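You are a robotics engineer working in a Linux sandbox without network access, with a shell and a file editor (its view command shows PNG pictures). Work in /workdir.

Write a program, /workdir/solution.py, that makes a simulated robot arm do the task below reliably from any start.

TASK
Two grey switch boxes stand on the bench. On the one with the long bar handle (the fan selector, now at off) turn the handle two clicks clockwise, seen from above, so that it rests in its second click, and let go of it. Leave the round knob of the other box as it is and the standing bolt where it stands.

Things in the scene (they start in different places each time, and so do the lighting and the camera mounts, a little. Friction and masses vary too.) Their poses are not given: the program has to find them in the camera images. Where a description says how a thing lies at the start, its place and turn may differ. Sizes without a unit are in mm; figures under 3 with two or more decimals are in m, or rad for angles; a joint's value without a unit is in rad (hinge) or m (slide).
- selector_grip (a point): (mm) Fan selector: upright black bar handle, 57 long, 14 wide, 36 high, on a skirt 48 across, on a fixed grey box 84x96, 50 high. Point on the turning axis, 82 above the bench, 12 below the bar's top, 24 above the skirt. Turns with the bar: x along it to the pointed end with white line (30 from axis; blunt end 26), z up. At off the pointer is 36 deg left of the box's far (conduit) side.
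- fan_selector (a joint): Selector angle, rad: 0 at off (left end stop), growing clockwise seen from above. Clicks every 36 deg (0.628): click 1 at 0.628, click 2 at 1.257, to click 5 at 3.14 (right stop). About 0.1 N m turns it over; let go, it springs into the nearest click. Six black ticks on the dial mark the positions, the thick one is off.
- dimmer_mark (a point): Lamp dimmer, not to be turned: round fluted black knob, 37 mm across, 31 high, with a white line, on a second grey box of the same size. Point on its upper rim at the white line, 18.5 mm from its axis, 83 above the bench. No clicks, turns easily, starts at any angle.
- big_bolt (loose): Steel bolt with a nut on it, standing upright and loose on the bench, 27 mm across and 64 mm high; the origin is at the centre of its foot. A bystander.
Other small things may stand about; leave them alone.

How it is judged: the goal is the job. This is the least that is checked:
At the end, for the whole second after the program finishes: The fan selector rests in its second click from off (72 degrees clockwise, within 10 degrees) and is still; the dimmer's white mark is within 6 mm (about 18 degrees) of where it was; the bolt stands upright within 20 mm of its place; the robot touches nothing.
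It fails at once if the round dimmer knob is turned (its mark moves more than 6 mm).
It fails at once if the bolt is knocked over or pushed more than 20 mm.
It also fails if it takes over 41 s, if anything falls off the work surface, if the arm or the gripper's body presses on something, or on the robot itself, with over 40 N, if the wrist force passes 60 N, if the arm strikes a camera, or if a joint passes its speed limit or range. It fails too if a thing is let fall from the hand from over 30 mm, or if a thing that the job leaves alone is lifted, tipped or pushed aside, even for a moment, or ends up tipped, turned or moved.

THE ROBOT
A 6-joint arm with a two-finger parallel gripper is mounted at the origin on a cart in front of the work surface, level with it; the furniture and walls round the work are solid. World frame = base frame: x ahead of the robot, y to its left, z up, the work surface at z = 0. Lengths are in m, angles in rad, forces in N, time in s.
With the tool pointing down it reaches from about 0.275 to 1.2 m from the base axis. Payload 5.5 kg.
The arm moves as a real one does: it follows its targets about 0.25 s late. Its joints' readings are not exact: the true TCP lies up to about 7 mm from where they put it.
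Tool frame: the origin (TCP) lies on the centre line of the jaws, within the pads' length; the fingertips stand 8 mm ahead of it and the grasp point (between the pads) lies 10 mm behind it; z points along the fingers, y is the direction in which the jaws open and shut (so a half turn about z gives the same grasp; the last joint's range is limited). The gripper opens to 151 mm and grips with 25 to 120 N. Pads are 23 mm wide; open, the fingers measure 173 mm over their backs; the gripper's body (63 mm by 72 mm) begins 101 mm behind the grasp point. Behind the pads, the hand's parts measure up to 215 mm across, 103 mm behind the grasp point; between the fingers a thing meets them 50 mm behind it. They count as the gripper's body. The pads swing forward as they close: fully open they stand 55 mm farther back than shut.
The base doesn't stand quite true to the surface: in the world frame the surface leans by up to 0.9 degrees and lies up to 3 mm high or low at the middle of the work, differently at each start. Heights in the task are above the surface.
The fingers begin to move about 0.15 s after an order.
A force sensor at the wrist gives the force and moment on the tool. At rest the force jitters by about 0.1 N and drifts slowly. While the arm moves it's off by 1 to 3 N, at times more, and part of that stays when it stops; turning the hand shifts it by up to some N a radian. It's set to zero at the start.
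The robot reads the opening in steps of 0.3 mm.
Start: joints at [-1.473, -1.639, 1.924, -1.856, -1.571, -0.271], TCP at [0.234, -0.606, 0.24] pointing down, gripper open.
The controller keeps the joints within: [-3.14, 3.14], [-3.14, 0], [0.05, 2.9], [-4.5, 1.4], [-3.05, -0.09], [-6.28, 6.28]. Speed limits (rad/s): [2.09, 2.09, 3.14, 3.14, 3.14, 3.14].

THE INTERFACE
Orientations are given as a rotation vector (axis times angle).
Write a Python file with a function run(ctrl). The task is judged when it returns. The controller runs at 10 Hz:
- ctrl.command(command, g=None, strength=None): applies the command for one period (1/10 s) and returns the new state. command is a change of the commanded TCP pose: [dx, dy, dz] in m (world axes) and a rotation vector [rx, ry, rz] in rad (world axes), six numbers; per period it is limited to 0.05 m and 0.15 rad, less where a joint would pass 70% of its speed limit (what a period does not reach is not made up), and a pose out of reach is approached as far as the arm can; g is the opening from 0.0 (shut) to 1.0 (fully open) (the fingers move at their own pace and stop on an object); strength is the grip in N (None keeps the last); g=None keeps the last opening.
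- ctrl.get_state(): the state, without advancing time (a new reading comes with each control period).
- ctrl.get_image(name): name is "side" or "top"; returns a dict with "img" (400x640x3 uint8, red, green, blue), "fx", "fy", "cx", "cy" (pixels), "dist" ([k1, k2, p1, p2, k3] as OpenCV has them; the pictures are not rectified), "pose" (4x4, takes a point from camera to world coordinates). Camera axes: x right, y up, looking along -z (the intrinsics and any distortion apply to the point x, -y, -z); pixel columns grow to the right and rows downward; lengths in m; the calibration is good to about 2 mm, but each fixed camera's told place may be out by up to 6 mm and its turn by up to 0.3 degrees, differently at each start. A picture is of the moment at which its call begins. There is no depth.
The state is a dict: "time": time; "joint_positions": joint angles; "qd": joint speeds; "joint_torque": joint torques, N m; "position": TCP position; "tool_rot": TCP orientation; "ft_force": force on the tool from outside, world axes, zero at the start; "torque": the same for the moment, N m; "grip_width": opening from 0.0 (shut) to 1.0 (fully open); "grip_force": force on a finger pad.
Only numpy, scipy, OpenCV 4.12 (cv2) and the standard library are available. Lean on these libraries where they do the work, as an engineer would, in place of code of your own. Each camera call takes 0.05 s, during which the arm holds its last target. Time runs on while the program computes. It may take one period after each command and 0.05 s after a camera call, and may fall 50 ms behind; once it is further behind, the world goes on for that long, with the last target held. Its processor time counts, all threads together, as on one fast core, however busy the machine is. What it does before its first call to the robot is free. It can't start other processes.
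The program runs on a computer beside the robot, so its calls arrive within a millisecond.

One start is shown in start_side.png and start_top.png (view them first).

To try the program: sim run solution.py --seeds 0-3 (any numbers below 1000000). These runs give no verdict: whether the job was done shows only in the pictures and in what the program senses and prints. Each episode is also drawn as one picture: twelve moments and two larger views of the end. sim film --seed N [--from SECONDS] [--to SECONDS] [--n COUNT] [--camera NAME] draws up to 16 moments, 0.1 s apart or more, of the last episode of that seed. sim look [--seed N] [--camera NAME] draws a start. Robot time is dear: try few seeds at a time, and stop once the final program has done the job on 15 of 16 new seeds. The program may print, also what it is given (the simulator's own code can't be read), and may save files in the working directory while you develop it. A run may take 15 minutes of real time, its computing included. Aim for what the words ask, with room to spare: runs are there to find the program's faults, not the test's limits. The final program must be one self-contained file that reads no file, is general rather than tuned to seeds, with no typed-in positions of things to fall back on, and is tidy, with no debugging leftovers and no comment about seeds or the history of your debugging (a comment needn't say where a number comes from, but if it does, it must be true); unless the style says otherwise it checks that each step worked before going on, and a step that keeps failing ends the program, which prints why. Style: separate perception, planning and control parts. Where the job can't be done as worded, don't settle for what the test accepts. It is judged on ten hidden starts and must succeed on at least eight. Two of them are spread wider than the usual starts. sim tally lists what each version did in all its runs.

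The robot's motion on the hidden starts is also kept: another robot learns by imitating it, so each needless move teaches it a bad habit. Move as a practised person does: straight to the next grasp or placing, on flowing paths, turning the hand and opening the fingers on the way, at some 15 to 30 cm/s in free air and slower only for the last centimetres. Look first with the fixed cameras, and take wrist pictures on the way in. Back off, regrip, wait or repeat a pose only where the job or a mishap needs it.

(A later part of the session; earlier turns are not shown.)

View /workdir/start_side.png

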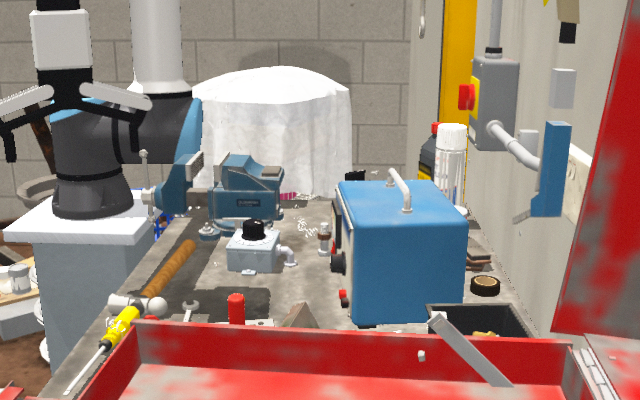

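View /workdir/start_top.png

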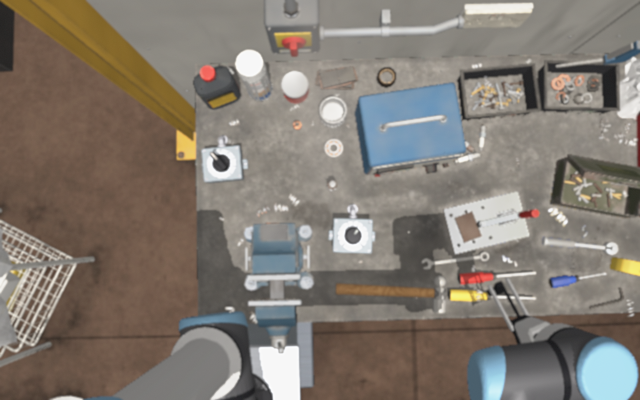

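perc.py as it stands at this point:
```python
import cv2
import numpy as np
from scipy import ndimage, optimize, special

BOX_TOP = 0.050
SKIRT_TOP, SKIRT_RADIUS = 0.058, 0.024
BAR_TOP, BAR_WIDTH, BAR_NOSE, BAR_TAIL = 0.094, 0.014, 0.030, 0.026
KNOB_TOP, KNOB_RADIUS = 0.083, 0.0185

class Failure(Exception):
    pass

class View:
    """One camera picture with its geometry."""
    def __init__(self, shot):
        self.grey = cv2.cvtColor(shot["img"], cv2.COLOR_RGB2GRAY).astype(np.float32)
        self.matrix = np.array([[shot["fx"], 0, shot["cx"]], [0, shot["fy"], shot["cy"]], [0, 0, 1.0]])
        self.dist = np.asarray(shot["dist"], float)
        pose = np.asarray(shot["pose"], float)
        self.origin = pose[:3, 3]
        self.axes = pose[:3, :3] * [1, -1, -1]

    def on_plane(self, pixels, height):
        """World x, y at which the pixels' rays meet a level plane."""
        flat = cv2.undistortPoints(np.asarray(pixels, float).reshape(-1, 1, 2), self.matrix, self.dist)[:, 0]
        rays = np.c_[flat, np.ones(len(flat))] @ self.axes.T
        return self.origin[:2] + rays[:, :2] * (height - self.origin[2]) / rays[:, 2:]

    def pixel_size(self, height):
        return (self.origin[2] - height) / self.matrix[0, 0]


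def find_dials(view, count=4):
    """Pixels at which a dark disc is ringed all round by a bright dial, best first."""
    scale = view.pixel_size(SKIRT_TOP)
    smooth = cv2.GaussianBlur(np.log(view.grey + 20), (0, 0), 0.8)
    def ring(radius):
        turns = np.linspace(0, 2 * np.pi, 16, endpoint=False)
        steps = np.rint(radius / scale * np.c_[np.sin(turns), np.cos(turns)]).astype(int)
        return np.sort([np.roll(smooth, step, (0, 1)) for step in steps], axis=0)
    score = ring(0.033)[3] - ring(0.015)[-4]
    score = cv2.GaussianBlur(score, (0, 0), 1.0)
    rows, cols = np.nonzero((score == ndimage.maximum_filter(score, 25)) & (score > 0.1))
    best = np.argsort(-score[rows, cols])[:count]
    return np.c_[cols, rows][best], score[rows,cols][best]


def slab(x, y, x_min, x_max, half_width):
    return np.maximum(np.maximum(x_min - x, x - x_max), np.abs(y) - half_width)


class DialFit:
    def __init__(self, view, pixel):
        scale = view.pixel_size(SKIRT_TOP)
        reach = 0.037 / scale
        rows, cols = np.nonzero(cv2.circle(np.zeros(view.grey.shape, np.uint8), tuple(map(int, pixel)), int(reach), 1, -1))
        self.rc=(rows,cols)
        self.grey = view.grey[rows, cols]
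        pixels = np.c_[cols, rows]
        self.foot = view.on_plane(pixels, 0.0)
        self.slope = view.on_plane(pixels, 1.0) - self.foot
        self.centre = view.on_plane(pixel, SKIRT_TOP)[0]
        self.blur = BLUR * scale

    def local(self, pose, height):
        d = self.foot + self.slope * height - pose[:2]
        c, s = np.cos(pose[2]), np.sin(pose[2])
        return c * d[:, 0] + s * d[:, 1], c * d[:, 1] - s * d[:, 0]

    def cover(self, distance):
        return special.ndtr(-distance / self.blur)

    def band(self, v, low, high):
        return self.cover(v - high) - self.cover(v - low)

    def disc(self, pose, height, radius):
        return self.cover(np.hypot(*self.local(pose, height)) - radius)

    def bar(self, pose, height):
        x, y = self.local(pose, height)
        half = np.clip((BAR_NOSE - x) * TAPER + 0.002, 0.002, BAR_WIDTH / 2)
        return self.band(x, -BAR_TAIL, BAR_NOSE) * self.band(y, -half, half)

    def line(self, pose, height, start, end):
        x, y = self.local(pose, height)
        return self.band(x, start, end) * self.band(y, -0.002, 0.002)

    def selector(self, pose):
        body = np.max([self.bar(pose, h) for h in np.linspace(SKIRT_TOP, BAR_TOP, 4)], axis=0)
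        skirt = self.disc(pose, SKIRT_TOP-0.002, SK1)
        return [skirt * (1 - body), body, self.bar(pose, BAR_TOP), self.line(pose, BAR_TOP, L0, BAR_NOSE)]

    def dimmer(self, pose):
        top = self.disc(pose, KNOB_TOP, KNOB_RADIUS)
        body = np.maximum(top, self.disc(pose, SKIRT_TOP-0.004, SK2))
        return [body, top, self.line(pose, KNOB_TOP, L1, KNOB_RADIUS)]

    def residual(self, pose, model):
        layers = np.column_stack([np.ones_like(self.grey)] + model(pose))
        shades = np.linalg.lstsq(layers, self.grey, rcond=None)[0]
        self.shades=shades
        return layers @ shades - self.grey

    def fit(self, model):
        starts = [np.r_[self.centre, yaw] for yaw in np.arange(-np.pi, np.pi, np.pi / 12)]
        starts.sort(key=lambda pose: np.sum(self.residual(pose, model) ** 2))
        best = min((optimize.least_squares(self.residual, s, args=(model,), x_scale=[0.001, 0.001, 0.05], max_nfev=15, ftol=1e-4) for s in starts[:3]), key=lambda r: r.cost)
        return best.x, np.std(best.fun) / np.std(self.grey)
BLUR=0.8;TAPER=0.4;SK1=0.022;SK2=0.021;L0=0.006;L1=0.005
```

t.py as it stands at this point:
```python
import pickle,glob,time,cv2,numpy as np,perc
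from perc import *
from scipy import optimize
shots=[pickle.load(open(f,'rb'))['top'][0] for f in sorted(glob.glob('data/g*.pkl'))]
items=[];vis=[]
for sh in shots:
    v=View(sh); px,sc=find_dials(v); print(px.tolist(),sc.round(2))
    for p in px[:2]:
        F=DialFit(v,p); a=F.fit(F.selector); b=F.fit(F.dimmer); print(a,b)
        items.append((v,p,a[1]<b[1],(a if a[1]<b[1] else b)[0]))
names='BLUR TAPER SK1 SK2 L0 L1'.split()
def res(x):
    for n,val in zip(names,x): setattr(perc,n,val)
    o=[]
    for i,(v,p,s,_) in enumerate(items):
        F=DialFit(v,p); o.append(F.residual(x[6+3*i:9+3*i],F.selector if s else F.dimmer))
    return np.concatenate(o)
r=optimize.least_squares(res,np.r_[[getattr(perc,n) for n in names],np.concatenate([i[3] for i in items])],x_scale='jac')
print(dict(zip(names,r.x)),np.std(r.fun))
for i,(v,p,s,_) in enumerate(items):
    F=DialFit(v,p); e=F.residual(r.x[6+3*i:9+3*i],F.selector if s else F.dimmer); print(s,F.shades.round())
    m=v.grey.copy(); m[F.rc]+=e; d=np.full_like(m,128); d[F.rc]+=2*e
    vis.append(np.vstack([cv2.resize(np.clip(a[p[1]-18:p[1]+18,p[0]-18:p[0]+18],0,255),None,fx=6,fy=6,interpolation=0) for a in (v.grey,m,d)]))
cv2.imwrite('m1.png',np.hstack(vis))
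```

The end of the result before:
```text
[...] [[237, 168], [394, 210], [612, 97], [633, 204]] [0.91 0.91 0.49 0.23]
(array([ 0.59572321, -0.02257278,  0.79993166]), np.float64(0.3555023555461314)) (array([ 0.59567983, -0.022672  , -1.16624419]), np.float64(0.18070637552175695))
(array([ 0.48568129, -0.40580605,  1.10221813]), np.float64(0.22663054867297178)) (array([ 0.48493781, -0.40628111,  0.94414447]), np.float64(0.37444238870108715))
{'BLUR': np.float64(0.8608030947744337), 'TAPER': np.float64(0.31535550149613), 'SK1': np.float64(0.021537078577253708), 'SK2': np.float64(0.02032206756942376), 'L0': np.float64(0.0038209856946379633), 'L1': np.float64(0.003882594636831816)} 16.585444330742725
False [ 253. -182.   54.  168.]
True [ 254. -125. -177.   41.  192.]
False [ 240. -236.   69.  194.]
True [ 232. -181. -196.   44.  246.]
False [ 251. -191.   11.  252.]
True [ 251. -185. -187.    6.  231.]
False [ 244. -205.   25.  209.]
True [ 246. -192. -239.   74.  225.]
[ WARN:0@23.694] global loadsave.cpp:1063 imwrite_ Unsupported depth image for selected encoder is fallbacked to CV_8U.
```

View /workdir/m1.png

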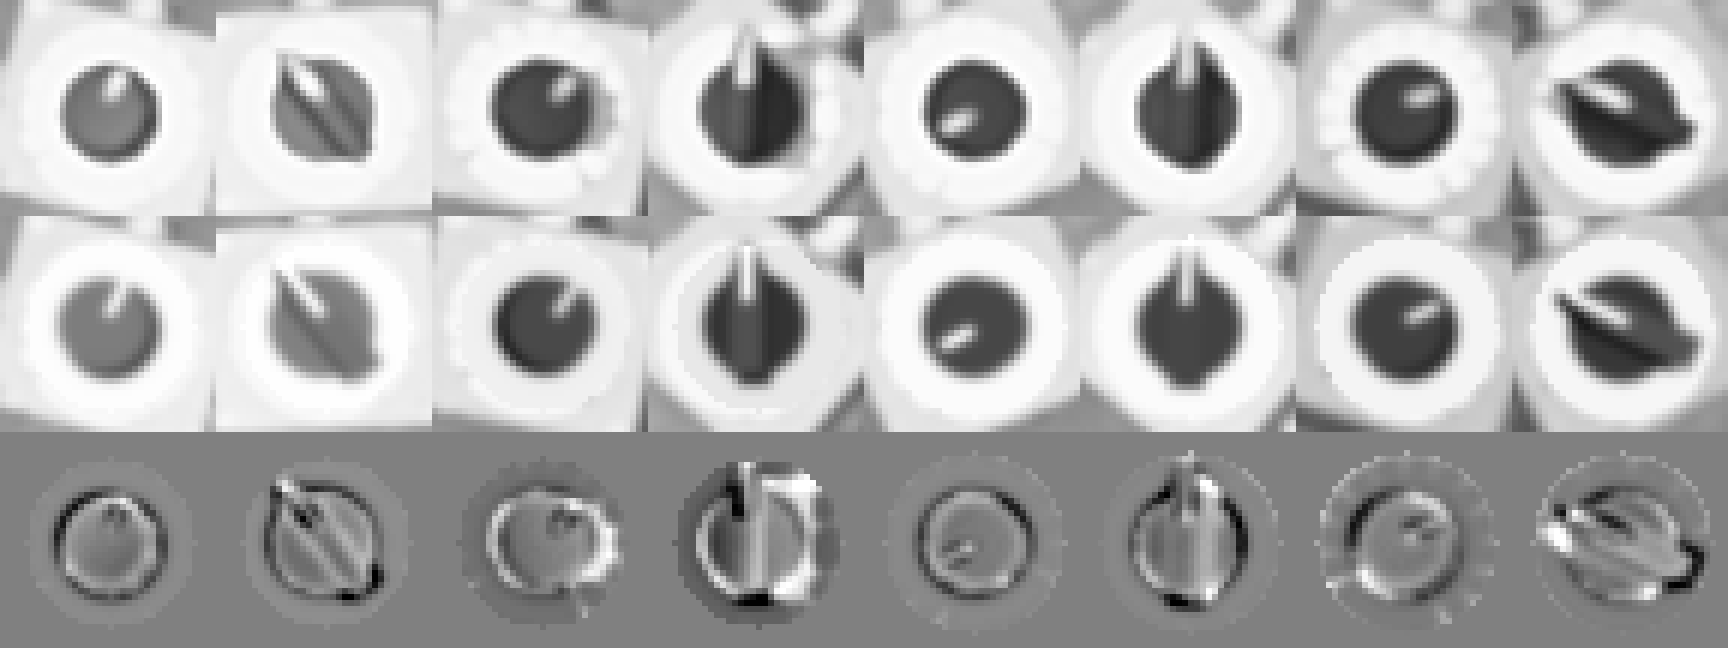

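```bash
cd /workdir; python3 - <<'E'
s=open('perc.py').read()
s=s.replace("self.grey = view.grey[rows, cols]\n","self.grey = view.grey[rows, cols]\n")
a=s.index("    def selector"); 
s=s[:a]+'''    def selector(self, pose):
        body = np.max([self.bar(pose, h) for h in np.linspace(SKIRT_TOP, BAR_TOP, 4)], axis=0)
        skirt = self.disc(pose, SKIRT_TOP-0.002, SK1)
        return [np.maximum(skirt, body), body, self.bar(pose, BAR_TOP), self.line(pose, BAR_TOP, L0, L2)]

    def dimmer(self, pose):
        top = self.disc(pose, KNOB_TOP, KNOB_RADIUS)
        body = np.maximum(top, self.disc(pose, SKIRT_TOP-0.004, SK2))
        return [body, top, self.line(pose, KNOB_TOP, L1, L3)]

    def residual(self, pose, model):
        layers = np.column_stack([np.ones_like(self.grey)] + model(pose))
        light = (self.grey/255) ** GAMMA
        white = np.percentile(light, 95)
        use = self.grey < 240
        w = np.where(use, 1, 0.03) / (light + 0.1)**0.5
        shades = np.linalg.lstsq(layers*w[:,None], light*w, rcond=None)[0]
        self.shades=shades*100
        return 255*np.clip(layers @ shades, 1e-3, white) ** (1/GAMMA) - self.grey

'''+s[s.index("    def fit"):]
s+="GAMMA=1.5;L2=0.028;L3=0.017\n"
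open('perc.py','w').write(s)
E
sed -i "s/L0 L1'/L0 L1 GAMMA L2 L3'/; s/6+3\*i:9+3\*i/9+3*i:12+3*i/g" t.py; time python3 t.py | tail -9
```

View /workdir/m1.png

```text
{'BLUR': np.float64(0.9629767456513167), 'TAPER': np.float64(0.6203211473750146), 'SK1': np.float64(0.022753550710418093), 'SK2': np.float64(0.02165881178103672), 'L0': np.float64(0.004477126366248318), 'L1': np.float64(0.004634568441487102), 'GAMMA': np.float64(1.2953089281816912), 'L2': np.float64(0.02717597648150054), 'L3': np.float64(0.017024679095065366)} 16.97003737270596
False [ 145. -131.   24.   94.]
True [140. -99. -28.  19. 103.]
False [ 85. -75.  10.  94.]
True [ 80. -64. -19.  23. 119.]
False [ 123. -109.    4.  124.]
True [109. -90. -31.  32. 110.]
False [ 94. -82.   4. 101.]
True [ 95. -79. -23.  25. 112.]
[ WARN:0@43.019] global loadsave.cpp:1063 imwrite_ Unsupported depth image for selected encoder is fallbacked to CV_8U.

real	0m43.634s
user	0m52.103s
sys	0m0.647s
```

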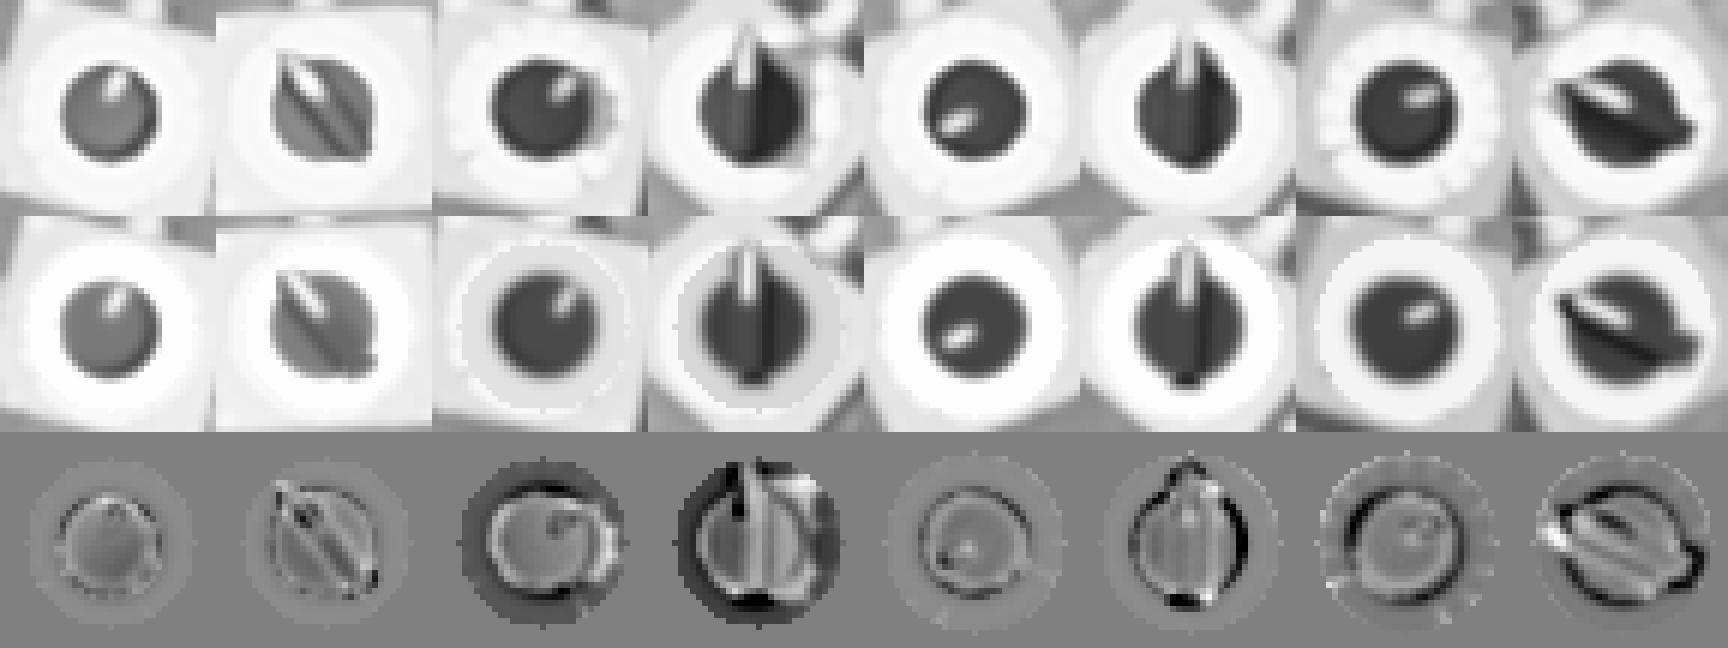

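```bash
cd /workdir; python3 - <<'E'
s=open('perc.py').read()
a=s.index("        light = (self"); b=s.index("    def fit")
s=s[:a]+'''        shades = np.linalg.lstsq(layers, self.grey, rcond=None)[0]
        self.shades=shades
        return layers @ shades - self.grey

'''+s[b:]
s=s.replace("half = np.clip((BAR_NOSE - x) * TAPER + 0.002, 0.002, BAR_WIDTH / 2)","half = np.interp(x, [-TAIL, -TAIL+0.005, TAPER, BAR_NOSE], [TW, BW, BW, NW])").replace("self.band(x, -BAR_TAIL, BAR_NOSE)","self.band(x, -TAIL, BAR_NOSE)")
s+="TAPER=0.017;TAIL=0.024;TW=0.004;NW=0.002;BW=0.007\n"
open('perc.py','w').write(s)
E
sed -i "s/GAMMA L2 L3'/L2 L3 TAIL NW BW'/; s/9+3\*i:12+3\*i/11+3*i:14+3*i/g; s/x_scale='jac'/x_scale='jac',max_nfev=20/" t.py; export OMP_NUM_THREADS=1 OPENBLAS_NUM_THREADS=1;  time python3 t.py | tail -9
```

```text
{'BLUR': np.float64(0.8393797661648102), 'TAPER': np.float64(0.020887083910106106), 'SK1': np.float64(0.021665041318484516), 'SK2': np.float64(0.020293250644517855), 'L0': np.float64(0.005037870640415432), 'L1': np.float64(0.004222425602706454), 'L2': np.float64(0.027470325404091233), 'L3': np.float64(0.016738030463798268), 'TAIL': np.float64(0.023450795664114118), 'NW': np.float64(0.000926076762936016), 'BW': np.float64(0.006729884737996419)} 15.06024373697416
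False [ 253. -180.   52.  188.]
True [ 252. -122.  -63.   42.  223.]
False [ 239. -233.   66.  218.]
True [ 231. -178.  -57.   91.  237.]
False [ 251. -179.   -1.  273.]
True [ 251. -182.  -82.   92.  229.]
False [ 244. -198.   18.  229.]
True [ 244. -186.  -54.   66.  256.]
[ WARN:0@20.051] global loadsave.cpp:1063 imwrite_ Unsupported depth image for selected encoder is fallbacked to CV_8U.

real	0m20.607s
user	0m19.570s
sys	0m0.510s
```

```bash
cd /workdir; cat > solution.py <<'E'
"""Turn the fan selector two clicks clockwise and let go of it.

Perception finds the bar handle in the top camera, planning lays out smooth
paths, and control follows them, using the wrist force to centre the hand on
the selector's axis.
"""
import cv2
import numpy as np
from scipy import ndimage, optimize, special
from scipy.interpolate import BPoly
from scipy.spatial.transform import Rotation

# The things (m, rad).
SKIRT_TOP = 0.056
BAR_TOP, BAR_WIDTH, BAR_NOSE = 0.094, 0.014, 0.030
KNOB_TOP, KNOB_RADIUS = 0.083, 0.0185
CLICK = np.radians(36)
CLICKS = 2

# The robot.
PERIOD = 0.1
FULL_OPENING = 0.151


class Failure(Exception):
    """A step did not work; the message says why."""


# ---------------------------------------------------------------- perception

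class View:
    """One camera picture with its geometry."""

    def __init__(self, shot):
        self.grey = cv2.cvtColor(shot["img"], cv2.COLOR_RGB2GRAY).astype(np.float32)
        self.matrix = np.array([[shot["fx"], 0, shot["cx"]], [0, shot["fy"], shot["cy"]], [0, 0, 1.0]])
        self.dist = np.asarray(shot["dist"], float)
        pose = np.asarray(shot["pose"], float)
        self.origin = pose[:3, 3]
        self.axes = pose[:3, :3] * [1, -1, -1]
        self.pixel_size = (self.origin[2] - SKIRT_TOP) / shot["fx"]

    def on_plane(self, pixels, height):
        """World x, y at which the pixels' rays meet a level plane."""
        pixels = np.asarray(pixels, float).reshape(-1, 1, 2)
        flat = cv2.undistortPoints(pixels, self.matrix, self.dist)[:, 0]
        rays = np.c_[flat, np.ones(len(flat))] @ self.axes.T
        return self.origin[:2] + rays[:, :2] * (height - self.origin[2]) / rays[:, 2:]


def find_dials(view, count=3):
    """Pixels at which a dark disc has a bright dial all round it, best first."""
    smooth = cv2.GaussianBlur(np.log(view.grey + 20), (0, 0), 0.8)

    def ring(radius):
        turns = np.linspace(0, 2 * np.pi, 12, endpoint=False)
        steps = np.rint(radius / view.pixel_size * np.c_[np.sin(turns), np.cos(turns)]).astype(int)
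        return np.sort([np.roll(smooth, step, (0, 1)) for step in steps], axis=0)

    # Ranks instead of extremes, so that the white line and the bar's ends do not count.
    score = cv2.GaussianBlur(ring(0.033)[2] - ring(0.015)[-3], (0, 0), 1.0)
    score *= cv2.blur(view.grey, (25, 25)) > np.median(view.grey)
    rows, cols = np.nonzero((score == ndimage.maximum_filter(score, 25)) & (score > 0.15))
    best = np.argsort(-score[rows, cols])[:count]
    return np.c_[cols, rows][best]


class Dial:
    """The pixels of one dial, to which a model of either control can be fitted.

    A model turns a pose (x, y, yaw) into layers, each the share of every pixel
    that one surface covers. The surfaces' shades are solved for, which makes
    the fit indifferent to the lighting. Outlines are as they appear in the
    picture, where the glare of the dial eats a little into the black.
    """

    def __init__(self, view, pixel):
        mask = np.zeros(view.grey.shape, np.uint8)
        cv2.circle(mask, tuple(map(int, pixel)), int(0.037 / view.pixel_size), 1, -1)
        rows, cols = np.nonzero(mask)
        self.grey = view.grey[rows, cols].astype(float)
        self.foot = view.on_plane(np.c_[cols, rows], 0.0)
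        self.slope = view.on_plane(np.c_[cols, rows], 1.0) - self.foot
        self.centre = view.on_plane(pixel, KNOB_TOP)[0]
        self.blur = 0.85 * view.pixel_size

    def local(self, pose, height):
        dx, dy = (self.foot + self.slope * height - pose[:2]).T
        c, s = np.cos(pose[2]), np.sin(pose[2])
        return c * dx + s * dy, c * dy - s * dx

    def band(self, value, low, high):
        return special.ndtr((high - value) / self.blur) - special.ndtr((low - value) / self.blur)

    def disc(self, pose, height, radius):
        return special.ndtr((radius - np.hypot(*self.local(pose, height))) / self.blur)

    def bar(self, pose, height):
        x, y = self.local(pose, height)
        stations = [-0.0235, -0.0185, 0.021, BAR_NOSE]
        half = np.interp(x, stations, [0.004, BAR_WIDTH / 2, BAR_WIDTH / 2, 0.001])
        return self.band(x, stations[0], stations[-1]) * self.band(y, -half, half)

    def white_line(self, pose, height, end):
        x, y = self.local(pose, height)
        return self.band(x, 0.0045, end) * self.band(y, -0.002, 0.002)

    def selector(self, pose):
        slices = [self.bar(pose, height) for height in np.linspace(SKIRT_TOP, BAR_TOP, 3)]
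        bar = np.max(slices, axis=0)
        outline = np.maximum(bar, self.disc(pose, SKIRT_TOP, 0.0217))
        return [outline, bar, slices[-1], self.white_line(pose, BAR_TOP, 0.0275)]

    def dimmer(self, pose):
        top = self.disc(pose, KNOB_TOP, KNOB_RADIUS)
        outline = np.maximum(top, self.disc(pose, SKIRT_TOP, 0.0203))
        return [outline, top, self.white_line(pose, KNOB_TOP, 0.0167)]

    def residual(self, pose, model):
        layers = np.column_stack([np.ones_like(self.grey)] + model(pose))
        return layers @ np.linalg.lstsq(layers, self.grey, rcond=None)[0] - self.grey

    def fit(self, model):
        """The model's best pose, and its misfit as a share of the pixels' contrast."""
        starts = [np.r_[self.centre, yaw] for yaw in np.linspace(-np.pi, np.pi, 20, endpoint=False)]
        starts.sort(key=lambda pose: np.sum(self.residual(pose, model) ** 2))
        fits = [optimize.least_squares(self.residual, start, args=(model,), x_scale=[0.001, 0.001, 0.05],
                                       ftol=1e-3, max_nfev=10) for start in starts[:3]]
        best = min(fits, key=lambda fit: fit.cost)
        return best.x, np.std(best.fun) / np.std(self.grey)


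def locate_selector(view):
    """The selector's (x, y, pointer yaw), or None if no dial looks like it."""
    found = []
    for pixel in find_dials(view):
        dial = Dial(view, pixel)
        pose, misfit = dial.fit(dial.selector)
        if misfit < 0.5:
            found.append((misfit / dial.fit(dial.dimmer)[1], pose))
    ratio, pose = min(found, key=lambda item: item[0], default=(np.inf, None))
    return pose if ratio < 1.1 else None
E
cat > t2.py <<'E'
import pickle,glob,time,cv2,numpy as np
from solution import *
sh=pickle.load(open('data/g443182.pkl','rb'))['top'][0]
vis=[]
def boxyaw(v,pose):
    best=[]
    g=cv2.GaussianBlur(v.grey,(0,0),.5)
    rv=cv2.Rodrigues(v.axes.T)[0]; tv=-v.axes.T@v.origin
    def samp(P):
        uv=cv2.projectPoints(np.c_[P,np.full(len(P),.05)],rv,tv,v.matrix,v.dist)[0][:,0]
        return ndimage.map_coordinates(g,uv.T[::-1],order=1)
    t=np.linspace(-.036,.036,20)
    def sc(p):
        R=np.array([[np.cos(p[2]),-np.sin(p[2])],[np.sin(p[2]),np.cos(p[2])]])
        def rect(e): return np.vstack([np.c_[0*t+s*(.042+e),t] for s in(1,-1)]+[np.c_[t,0*t+s*(.048+e)] for s in(1,-1)])@R.T+pose[:2]+p[:2]*.02
        return -np.sum(np.minimum(samp(rect(-.002))-samp(rect(.002)),60))
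    a=pose[2]-CLICK
    return min((optimize.minimize(sc,[0,0,a+d],method='Powell') for d in(-.05,.05)),key=lambda r:r.fun).x[2]
E=[]
for f in sorted(glob.glob('looks/*.png')):
    sh['img']=cv2.imread(f)[...,::-1].copy(); t=time.process_time()
    v=View(sh); p=locate_selector(v); t=time.process_time()-t
    o=[]
    for px in find_dials(v):
        D=Dial(v,px); a=D.fit(D.selector); b=D.fit(D.dimmer); o.append('%.2f/%.2f=%.2f'%(a[1],b[1],a[1]/b[1]))
    if p is None: print(f,'NONE',o); continue
    e=np.degrees(p[2]-CLICK-boxyaw(v,p)); E.append(e)
    print(f,p[:2].round(3),'%.0f err %.1f'%(np.degrees(p[2]),e),o,'%.2fs'%t)
    rv=cv2.Rodrigues(v.axes.T)[0]; tv=-v.axes.T@v.origin
    uv=cv2.projectPoints(np.array([[*p[:2],.094],[p[0]+.04*np.cos(p[2]),p[1]+.04*np.sin(p[2]),.094]]),rv,tv,v.matrix,v.dist)[0][:,0]
    x,y=uv[0].astype(int); c=cv2.resize(sh['img'][y-24:y+24,x-24:x+24,::-1],None,fx=4,fy=4,interpolation=2)
    q=((uv-[x-24,y-24]+.5)*4).astype(int); cv2.line(c,tuple(q[0]),tuple(q[1]),(0,0,255)); vis.append(c)
print(np.mean(E),np.std(E),np.abs(E).max())
while len(vis)%10: vis.append(vis[0]*0)
cv2.imwrite('m1.png',np.vstack([np.hstack(vis[i:i+10]) for i in range(0,len(vis),10)]))
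E
OMP_NUM_THREADS=1 python3 t2.py
```

View /workdir/m1.png

```text
looks/100.png [0.635 0.037] 10 err -2.1 ['0.30/0.15=2.02', '0.21/0.32=0.65', '0.69/0.81=0.86'] 0.94s
looks/101.png [ 0.433 -0.313] 16 err -2.4 ['0.19/0.31=0.62', '0.42/0.23=1.85', '0.43/0.57=0.74'] 0.83s
looks/102.png [ 0.681 -0.145] 26 err 2.4 ['0.30/0.18=1.66', '0.32/0.34=0.93', '0.73/0.79=0.93'] 0.85s
looks/103.png [ 0.429 -0.428] 46 err -1.7 ['0.19/0.37=0.52', '0.40/0.20=2.04', '0.41/0.55=0.75'] 0.96s
looks/104.png [0.587 0.027] 22 err -0.6 ['0.17/0.29=0.58', '0.32/0.16=2.02'] 0.70s
looks/105.png [0.621 0.009] 55 err 1.2 ['0.42/0.22=1.95', '0.21/0.26=0.79', '0.35/0.32=1.08'] 0.99s
looks/106.png [ 0.44  -0.349] 39 err -1.3 ['0.22/0.37=0.58', '0.33/0.21=1.57', '0.66/0.74=0.89'] 0.75s
looks/107.png [ 0.568 -0.164] 61 err -0.8 ['0.14/0.26=0.53', '0.32/0.13=2.48', '0.45/0.52=0.86'] 0.68s
looks/108.png [ 0.583 -0.011] 47 err 1.4 ['0.35/0.14=2.51', '0.23/0.27=0.86'] 0.58s
looks/109.png [ 0.385 -0.279] 37 err -0.4 ['0.31/0.20=1.58', '0.19/0.34=0.56', '0.43/0.53=0.82'] 0.88s
looks/110.png [ 0.4   -0.336] 34 err 0.2 ['0.28/0.42=0.67', '0.39/0.26=1.48', '0.40/0.58=0.70'] 0.88s
looks/111.png [ 0.587 -0.047] 34 err 1.1 ['0.37/0.24=1.53', '0.27/0.38=0.71', '0.75/0.78=0.96'] 0.98s
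looks/112.png [ 1.015 -0.166] -5 err -40.6 ['0.26/0.32=0.80', '0.22/0.14=1.55', '0.43/0.62=0.70'] 1.19s
Traceback (most recent call last):
  File "/workdir/t2.py", line 31, in <module>
    x,y=uv[0].astype(int); c=cv2.resize(sh['img'][y-24:y+24,x-24:x+24,::-1],None,fx=4,fy=4,interpolation=2)
                             ~~~~~~~~~~^^^^^^^^^^^^^^^^^^^^^^^^^^^^^^^^^^^^^^^^^^^^^^^^^^^^^^^^^^^^^^^^^^^^
cv2.error: OpenCV(4.12.0) /io/opencv/modules/imgproc/src/resize.cpp:4208: error: (-215:Assertion failed) !ssize.empty() in function 'resize'
```

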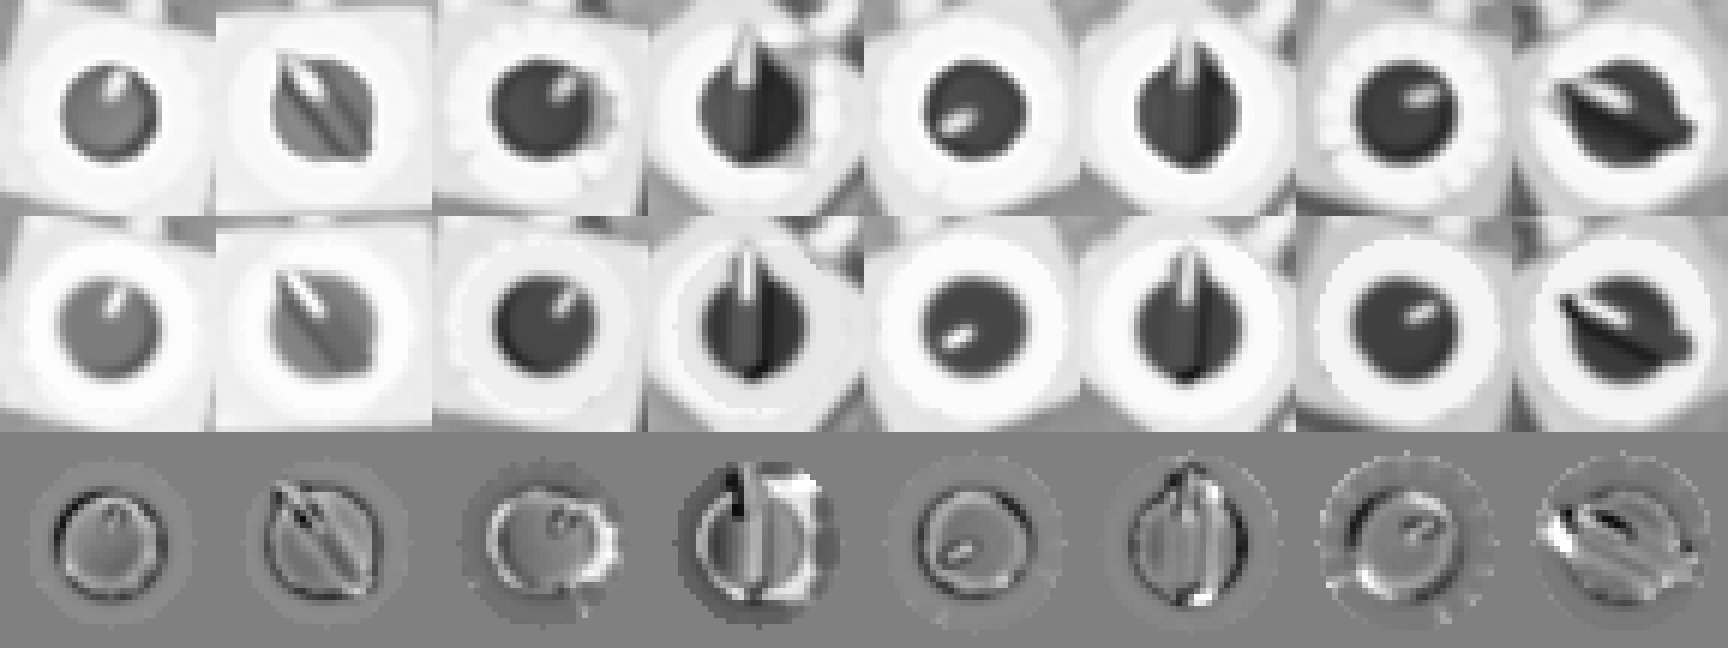

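```bash
cd /workdir; python3 - <<'E'
s=open('solution.py').read()
s=s.replace('''        self.grey = cv2''','''        self.colour = shot["img"].astype(np.float32)
        self.grey = cv2''').replace('''cv2.cvtColor(shot["img"], cv2.COLOR_RGB2GRAY).astype(np.float32)''','cv2.cvtColor(self.colour, cv2.COLOR_RGB2GRAY)')
a=s.index("def find_dials");b=s.index("class Dial")
s=s[:a]+'''def find_dials(view):
    """The two pixels at which a black disc most clearly has a white dial all round it."""
    def ring(image, radius):
        smooth = cv2.GaussianBlur(image, (0, 0), 0.8)
        turns = np.linspace(0, 2 * np.pi, 12, endpoint=False)
        steps = np.rint(radius / view.pixel_size * np.c_[np.sin(turns), np.cos(turns)]).astype(int)
        return np.sort(np.dstack([np.roll(smooth, step, (0, 1)) for step in steps]))

    # Ranks instead of extremes, so that the white line and the bar's ends do not count.
    white = ring(view.colour.min(axis=2), 0.033)[..., 3]
    black = ring(view.colour.max(axis=2), 0.015)[..., -4]
    score = cv2.GaussianBlur(white - black, (0, 0), 1.0)
    rows, cols = np.nonzero((score == ndimage.maximum_filter(score, 25)) & (score > 20))
    best = np.argsort(-score[rows, cols])[:2]
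    return np.c_[cols, rows][best]


'''+s[b:]
open('solution.py','w').write(s)
E
cat > t3.py <<'E'
import re,glob,pickle,cv2,numpy as np
s=open('solution.py').read().replace("[:2]\n    return np.c_[cols, rows][best]","[:3]\n    return score[rows,cols][best]").replace("score > 20","score > 0")
exec(s); sh=pickle.load(open('data/g443182.pkl','rb'))['top'][0]; S=[]
for f in sorted(glob.glob('looks/*.png')):
    sh['img']=cv2.imread(f)[...,::-1].copy(); S.append(find_dials(View(sh)))
print(np.min(S,0),np.max(S,0))
E
export OMP_NUM_THREADS=1; python3 t3.py; python3 t2.py
```

View /workdir/m1.png

```text
[109.18525   95.6848    44.415375] [156.2868  152.86435 107.13664]
looks/100.png [0.635 0.037] 10 err -2.1 ['0.30/0.15=2.02', '0.21/0.32=0.65'] 0.46s
looks/101.png [ 0.433 -0.313] 16 err -2.4 ['0.19/0.31=0.62', '0.42/0.23=1.85'] 0.72s
looks/102.png [ 0.681 -0.145] 26 err 2.3 ['0.30/0.18=1.66', '0.32/0.34=0.93'] 0.76s
looks/103.png [ 0.429 -0.428] 46 err -1.7 ['0.19/0.37=0.52', '0.40/0.20=2.04'] 0.64s
looks/104.png [0.587 0.027] 22 err -0.5 ['0.17/0.29=0.58', '0.32/0.16=2.02'] 0.46s
looks/105.png [0.621 0.009] 55 err 1.2 ['0.42/0.22=1.95', '0.21/0.29=0.72'] 0.54s
looks/106.png [ 0.44  -0.349] 39 err -1.3 ['0.21/0.37=0.57', '0.32/0.20=1.59'] 0.55s
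looks/107.png [ 0.568 -0.164] 61 err -0.7 ['0.14/0.26=0.53', '0.32/0.13=2.49'] 0.40s
looks/108.png [ 0.583 -0.011] 47 err 1.3 ['0.35/0.14=2.51', '0.23/0.27=0.86'] 0.55s
looks/109.png [ 0.385 -0.279] 37 err -0.5 ['0.31/0.20=1.58', '0.19/0.33=0.56'] 0.53s
looks/110.png [ 0.399 -0.336] 34 err 0.2 ['0.27/0.41=0.65', '0.39/0.26=1.48'] 0.42s
looks/111.png [ 0.587 -0.047] 34 err 1.2 ['0.37/0.24=1.53', '0.25/0.37=0.67'] 0.46s
looks/112.png [ 0.617 -0.103] -29 err -8.3 ['0.26/0.32=0.80', '0.22/0.14=1.55'] 0.71s
looks/113.png [ 0.581 -0.063] 46 err 0.8 ['0.17/0.22=0.76', '0.36/0.15=2.38'] 0.60s
looks/114.png [ 0.464 -0.44 ] 20 err -1.5 ['0.16/0.38=0.41', '0.32/0.16=2.01'] 0.60s
looks/115.png [ 0.5   -0.294] 74 err -1.1 ['0.12/0.32=0.39', '0.36/0.16=2.28'] 0.62s
looks/116.png [0.605 0.04 ] 48 err -0.9 ['0.15/0.22=0.68', '0.27/0.11=2.54'] 0.44s
looks/117.png [ 0.605 -0.111] 7 err 0.8 ['0.30/0.35=0.86', '0.40/0.32=1.26'] 0.44s
looks/118.png [ 0.469 -0.295] 32 err -0.4 ['0.14/0.30=0.46', '0.32/0.25=1.27'] 0.44s
looks/119.png [ 0.564 -0.077] 28 err -1.4 ['0.36/0.21=1.66', '0.19/0.28=0.70'] 0.50s
looks/120.png [ 0.561 -0.165] 33 err -0.1 ['0.37/0.16=2.32', '0.18/0.26=0.70'] 0.40s
looks/121.png [ 0.554 -0.03 ] 16 err -5.1 ['0.21/0.27=0.75', '0.38/0.16=2.37'] 0.43s
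looks/122.png [ 0.672 -0.056] 11 err -2.9 ['0.17/0.28=0.60', '0.31/0.11=2.72'] 0.41s
looks/123.png NONE ['0.34/0.24=1.42', '0.45/0.40=1.11']
looks/124.png [ 0.39  -0.363] 38 err -1.3 ['0.25/0.32=0.78', '0.39/0.24=1.60'] 0.40s
looks/125.png [ 0.595 -0.165] -19 err -2.1 ['0.36/0.15=2.46', '0.14/0.28=0.51'] 0.40s
looks/126.png [0.623 0.009] 79 err 2.2 ['0.31/0.11=2.80', '0.18/0.30=0.60'] 0.42s
looks/127.png [ 0.59  -0.148] 43 err 2.6 ['0.15/0.26=0.55', '0.34/0.12=2.80'] 0.47s
looks/128.png [ 0.466 -0.385] 20 err -2.5 ['0.39/0.23=1.71', '0.27/0.39=0.69'] 0.43s
looks/129.png [ 0.415 -0.379] 60 err -1.0 ['0.25/0.44=0.58', '0.35/0.21=1.69'] 0.42s
looks/130.png [ 0.449 -0.264] 49 err 0.2 ['0.27/0.17=1.60', '0.19/0.33=0.59'] 0.40s
looks/131.png [ 0.574 -0.166] 6 err -1.6 ['0.28/0.16=1.77', '0.22/0.31=0.73'] 0.57s
looks/132.png [ 0.552 -0.246] 62 err -2.0 ['0.27/0.38=0.73', '0.39/0.25=1.52'] 0.69s
looks/133.png [ 0.576 -0.147] 38 err -2.0 ['0.33/0.19=1.72', '0.22/0.31=0.71'] 0.70s
looks/134.png [ 0.419 -0.337] 35 err -0.5 ['0.30/0.16=1.85', '0.17/0.33=0.50'] 0.61s
looks/135.png [ 0.653 -0.145] 73 err 2.3 ['0.30/0.24=1.28', '0.25/0.33=0.77'] 0.83s
looks/136.png [ 0.593 -0.123] 26 err -0.3 ['0.16/0.20=0.81', '0.36/0.15=2.45'] 0.74s
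looks/137.png [0.591 0.03 ] 61 err 1.3 ['0.33/0.13=2.65', '0.21/0.29=0.73'] 0.71s
looks/138.png [ 0.608 -0.132] 73 err -0.3 ['0.14/0.24=0.59', '0.39/0.14=2.76'] 0.76s
looks/139.png [ 0.649 -0.109] 24 err -1.3 ['0.29/0.16=1.79', '0.20/0.24=0.86'] 0.86s
looks/140.png [ 0.693 -0.024] 38 err 3.2 ['0.29/0.20=1.43', '0.29/0.34=0.86'] 0.76s
looks/141.png [ 0.402 -0.282] -2 err -3.7 ['0.17/0.33=0.51', '0.42/0.26=1.64'] 0.67s
looks/142.png [ 0.436 -0.377] 60 err -1.9 ['0.14/0.35=0.40', '0.33/0.14=2.38'] 0.63s
looks/143.png [ 0.587 -0.056] 47 err 2.0 ['0.19/0.25=0.75', '0.28/0.13=2.15'] 0.78s
looks/144.png [ 0.495 -0.378] -5 err 0.6 ['0.17/0.31=0.54', '0.37/0.15=2.55'] 0.81s
looks/145.png [ 0.672 -0.026] 1 err -2.6 ['0.15/0.27=0.54', '0.33/0.12=2.81'] 0.74s
looks/146.png [ 0.656 -0.108] 30 err -7.9 ['0.37/0.42=0.89', '0.40/0.38=1.06'] 0.75s
looks/147.png [ 0.439 -0.285] 58 err -0.3 ['0.38/0.18=2.14', '0.17/0.35=0.48'] 0.69s
looks/148.png [ 0.451 -0.366] 38 err -2.8 ['0.19/0.34=0.57', '0.33/0.22=1.49'] 0.74s
looks/149.png [ 0.655 -0.056] 31 err 1.4 ['0.18/0.24=0.75', '0.37/0.17=2.15'] 0.76s
looks/150.png [ 0.577 -0.07 ] 36 err 0.3 ['0.14/0.23=0.64', '0.27/0.10=2.64'] 0.70s
looks/151.png [ 0.502 -0.442] 23 err -0.6 ['0.22/0.41=0.54', '0.34/0.31=1.11'] 0.70s
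looks/152.png [ 0.4   -0.326] 16 err -2.1 ['0.15/0.34=0.43', '0.38/0.17=2.20'] 0.65s
looks/153.png [0.619 0.031] 60 err -0.8 ['0.15/0.29=0.50', '0.28/0.19=1.45'] 0.78s
looks/154.png [0.646 0.038] 41 err -1.1 ['0.17/0.26=0.64', '0.43/0.19=2.29'] 0.87s
looks/155.png [ 0.695 -0.093] 45 err 1.6 ['0.13/0.28=0.46', '0.26/0.15=1.80'] 0.73s
looks/156.png [ 0.464 -0.284] 30 err 1.6 ['0.29/0.21=1.41', '0.19/0.32=0.60'] 0.66s
looks/157.png [ 0.466 -0.368] 17 err -0.0 ['0.21/0.37=0.56', '0.40/0.19=2.10'] 0.69s
looks/158.png [ 0.435 -0.276] 25 err -1.0 ['0.15/0.31=0.49', '0.39/0.18=2.12'] 0.71s
looks/159.png [ 0.481 -0.316] 35 err 0.7 ['0.36/0.24=1.51', '0.17/0.33=0.53'] 0.62s
-0.7220588647805821 2.1521868866078946 8.267765422121665
```

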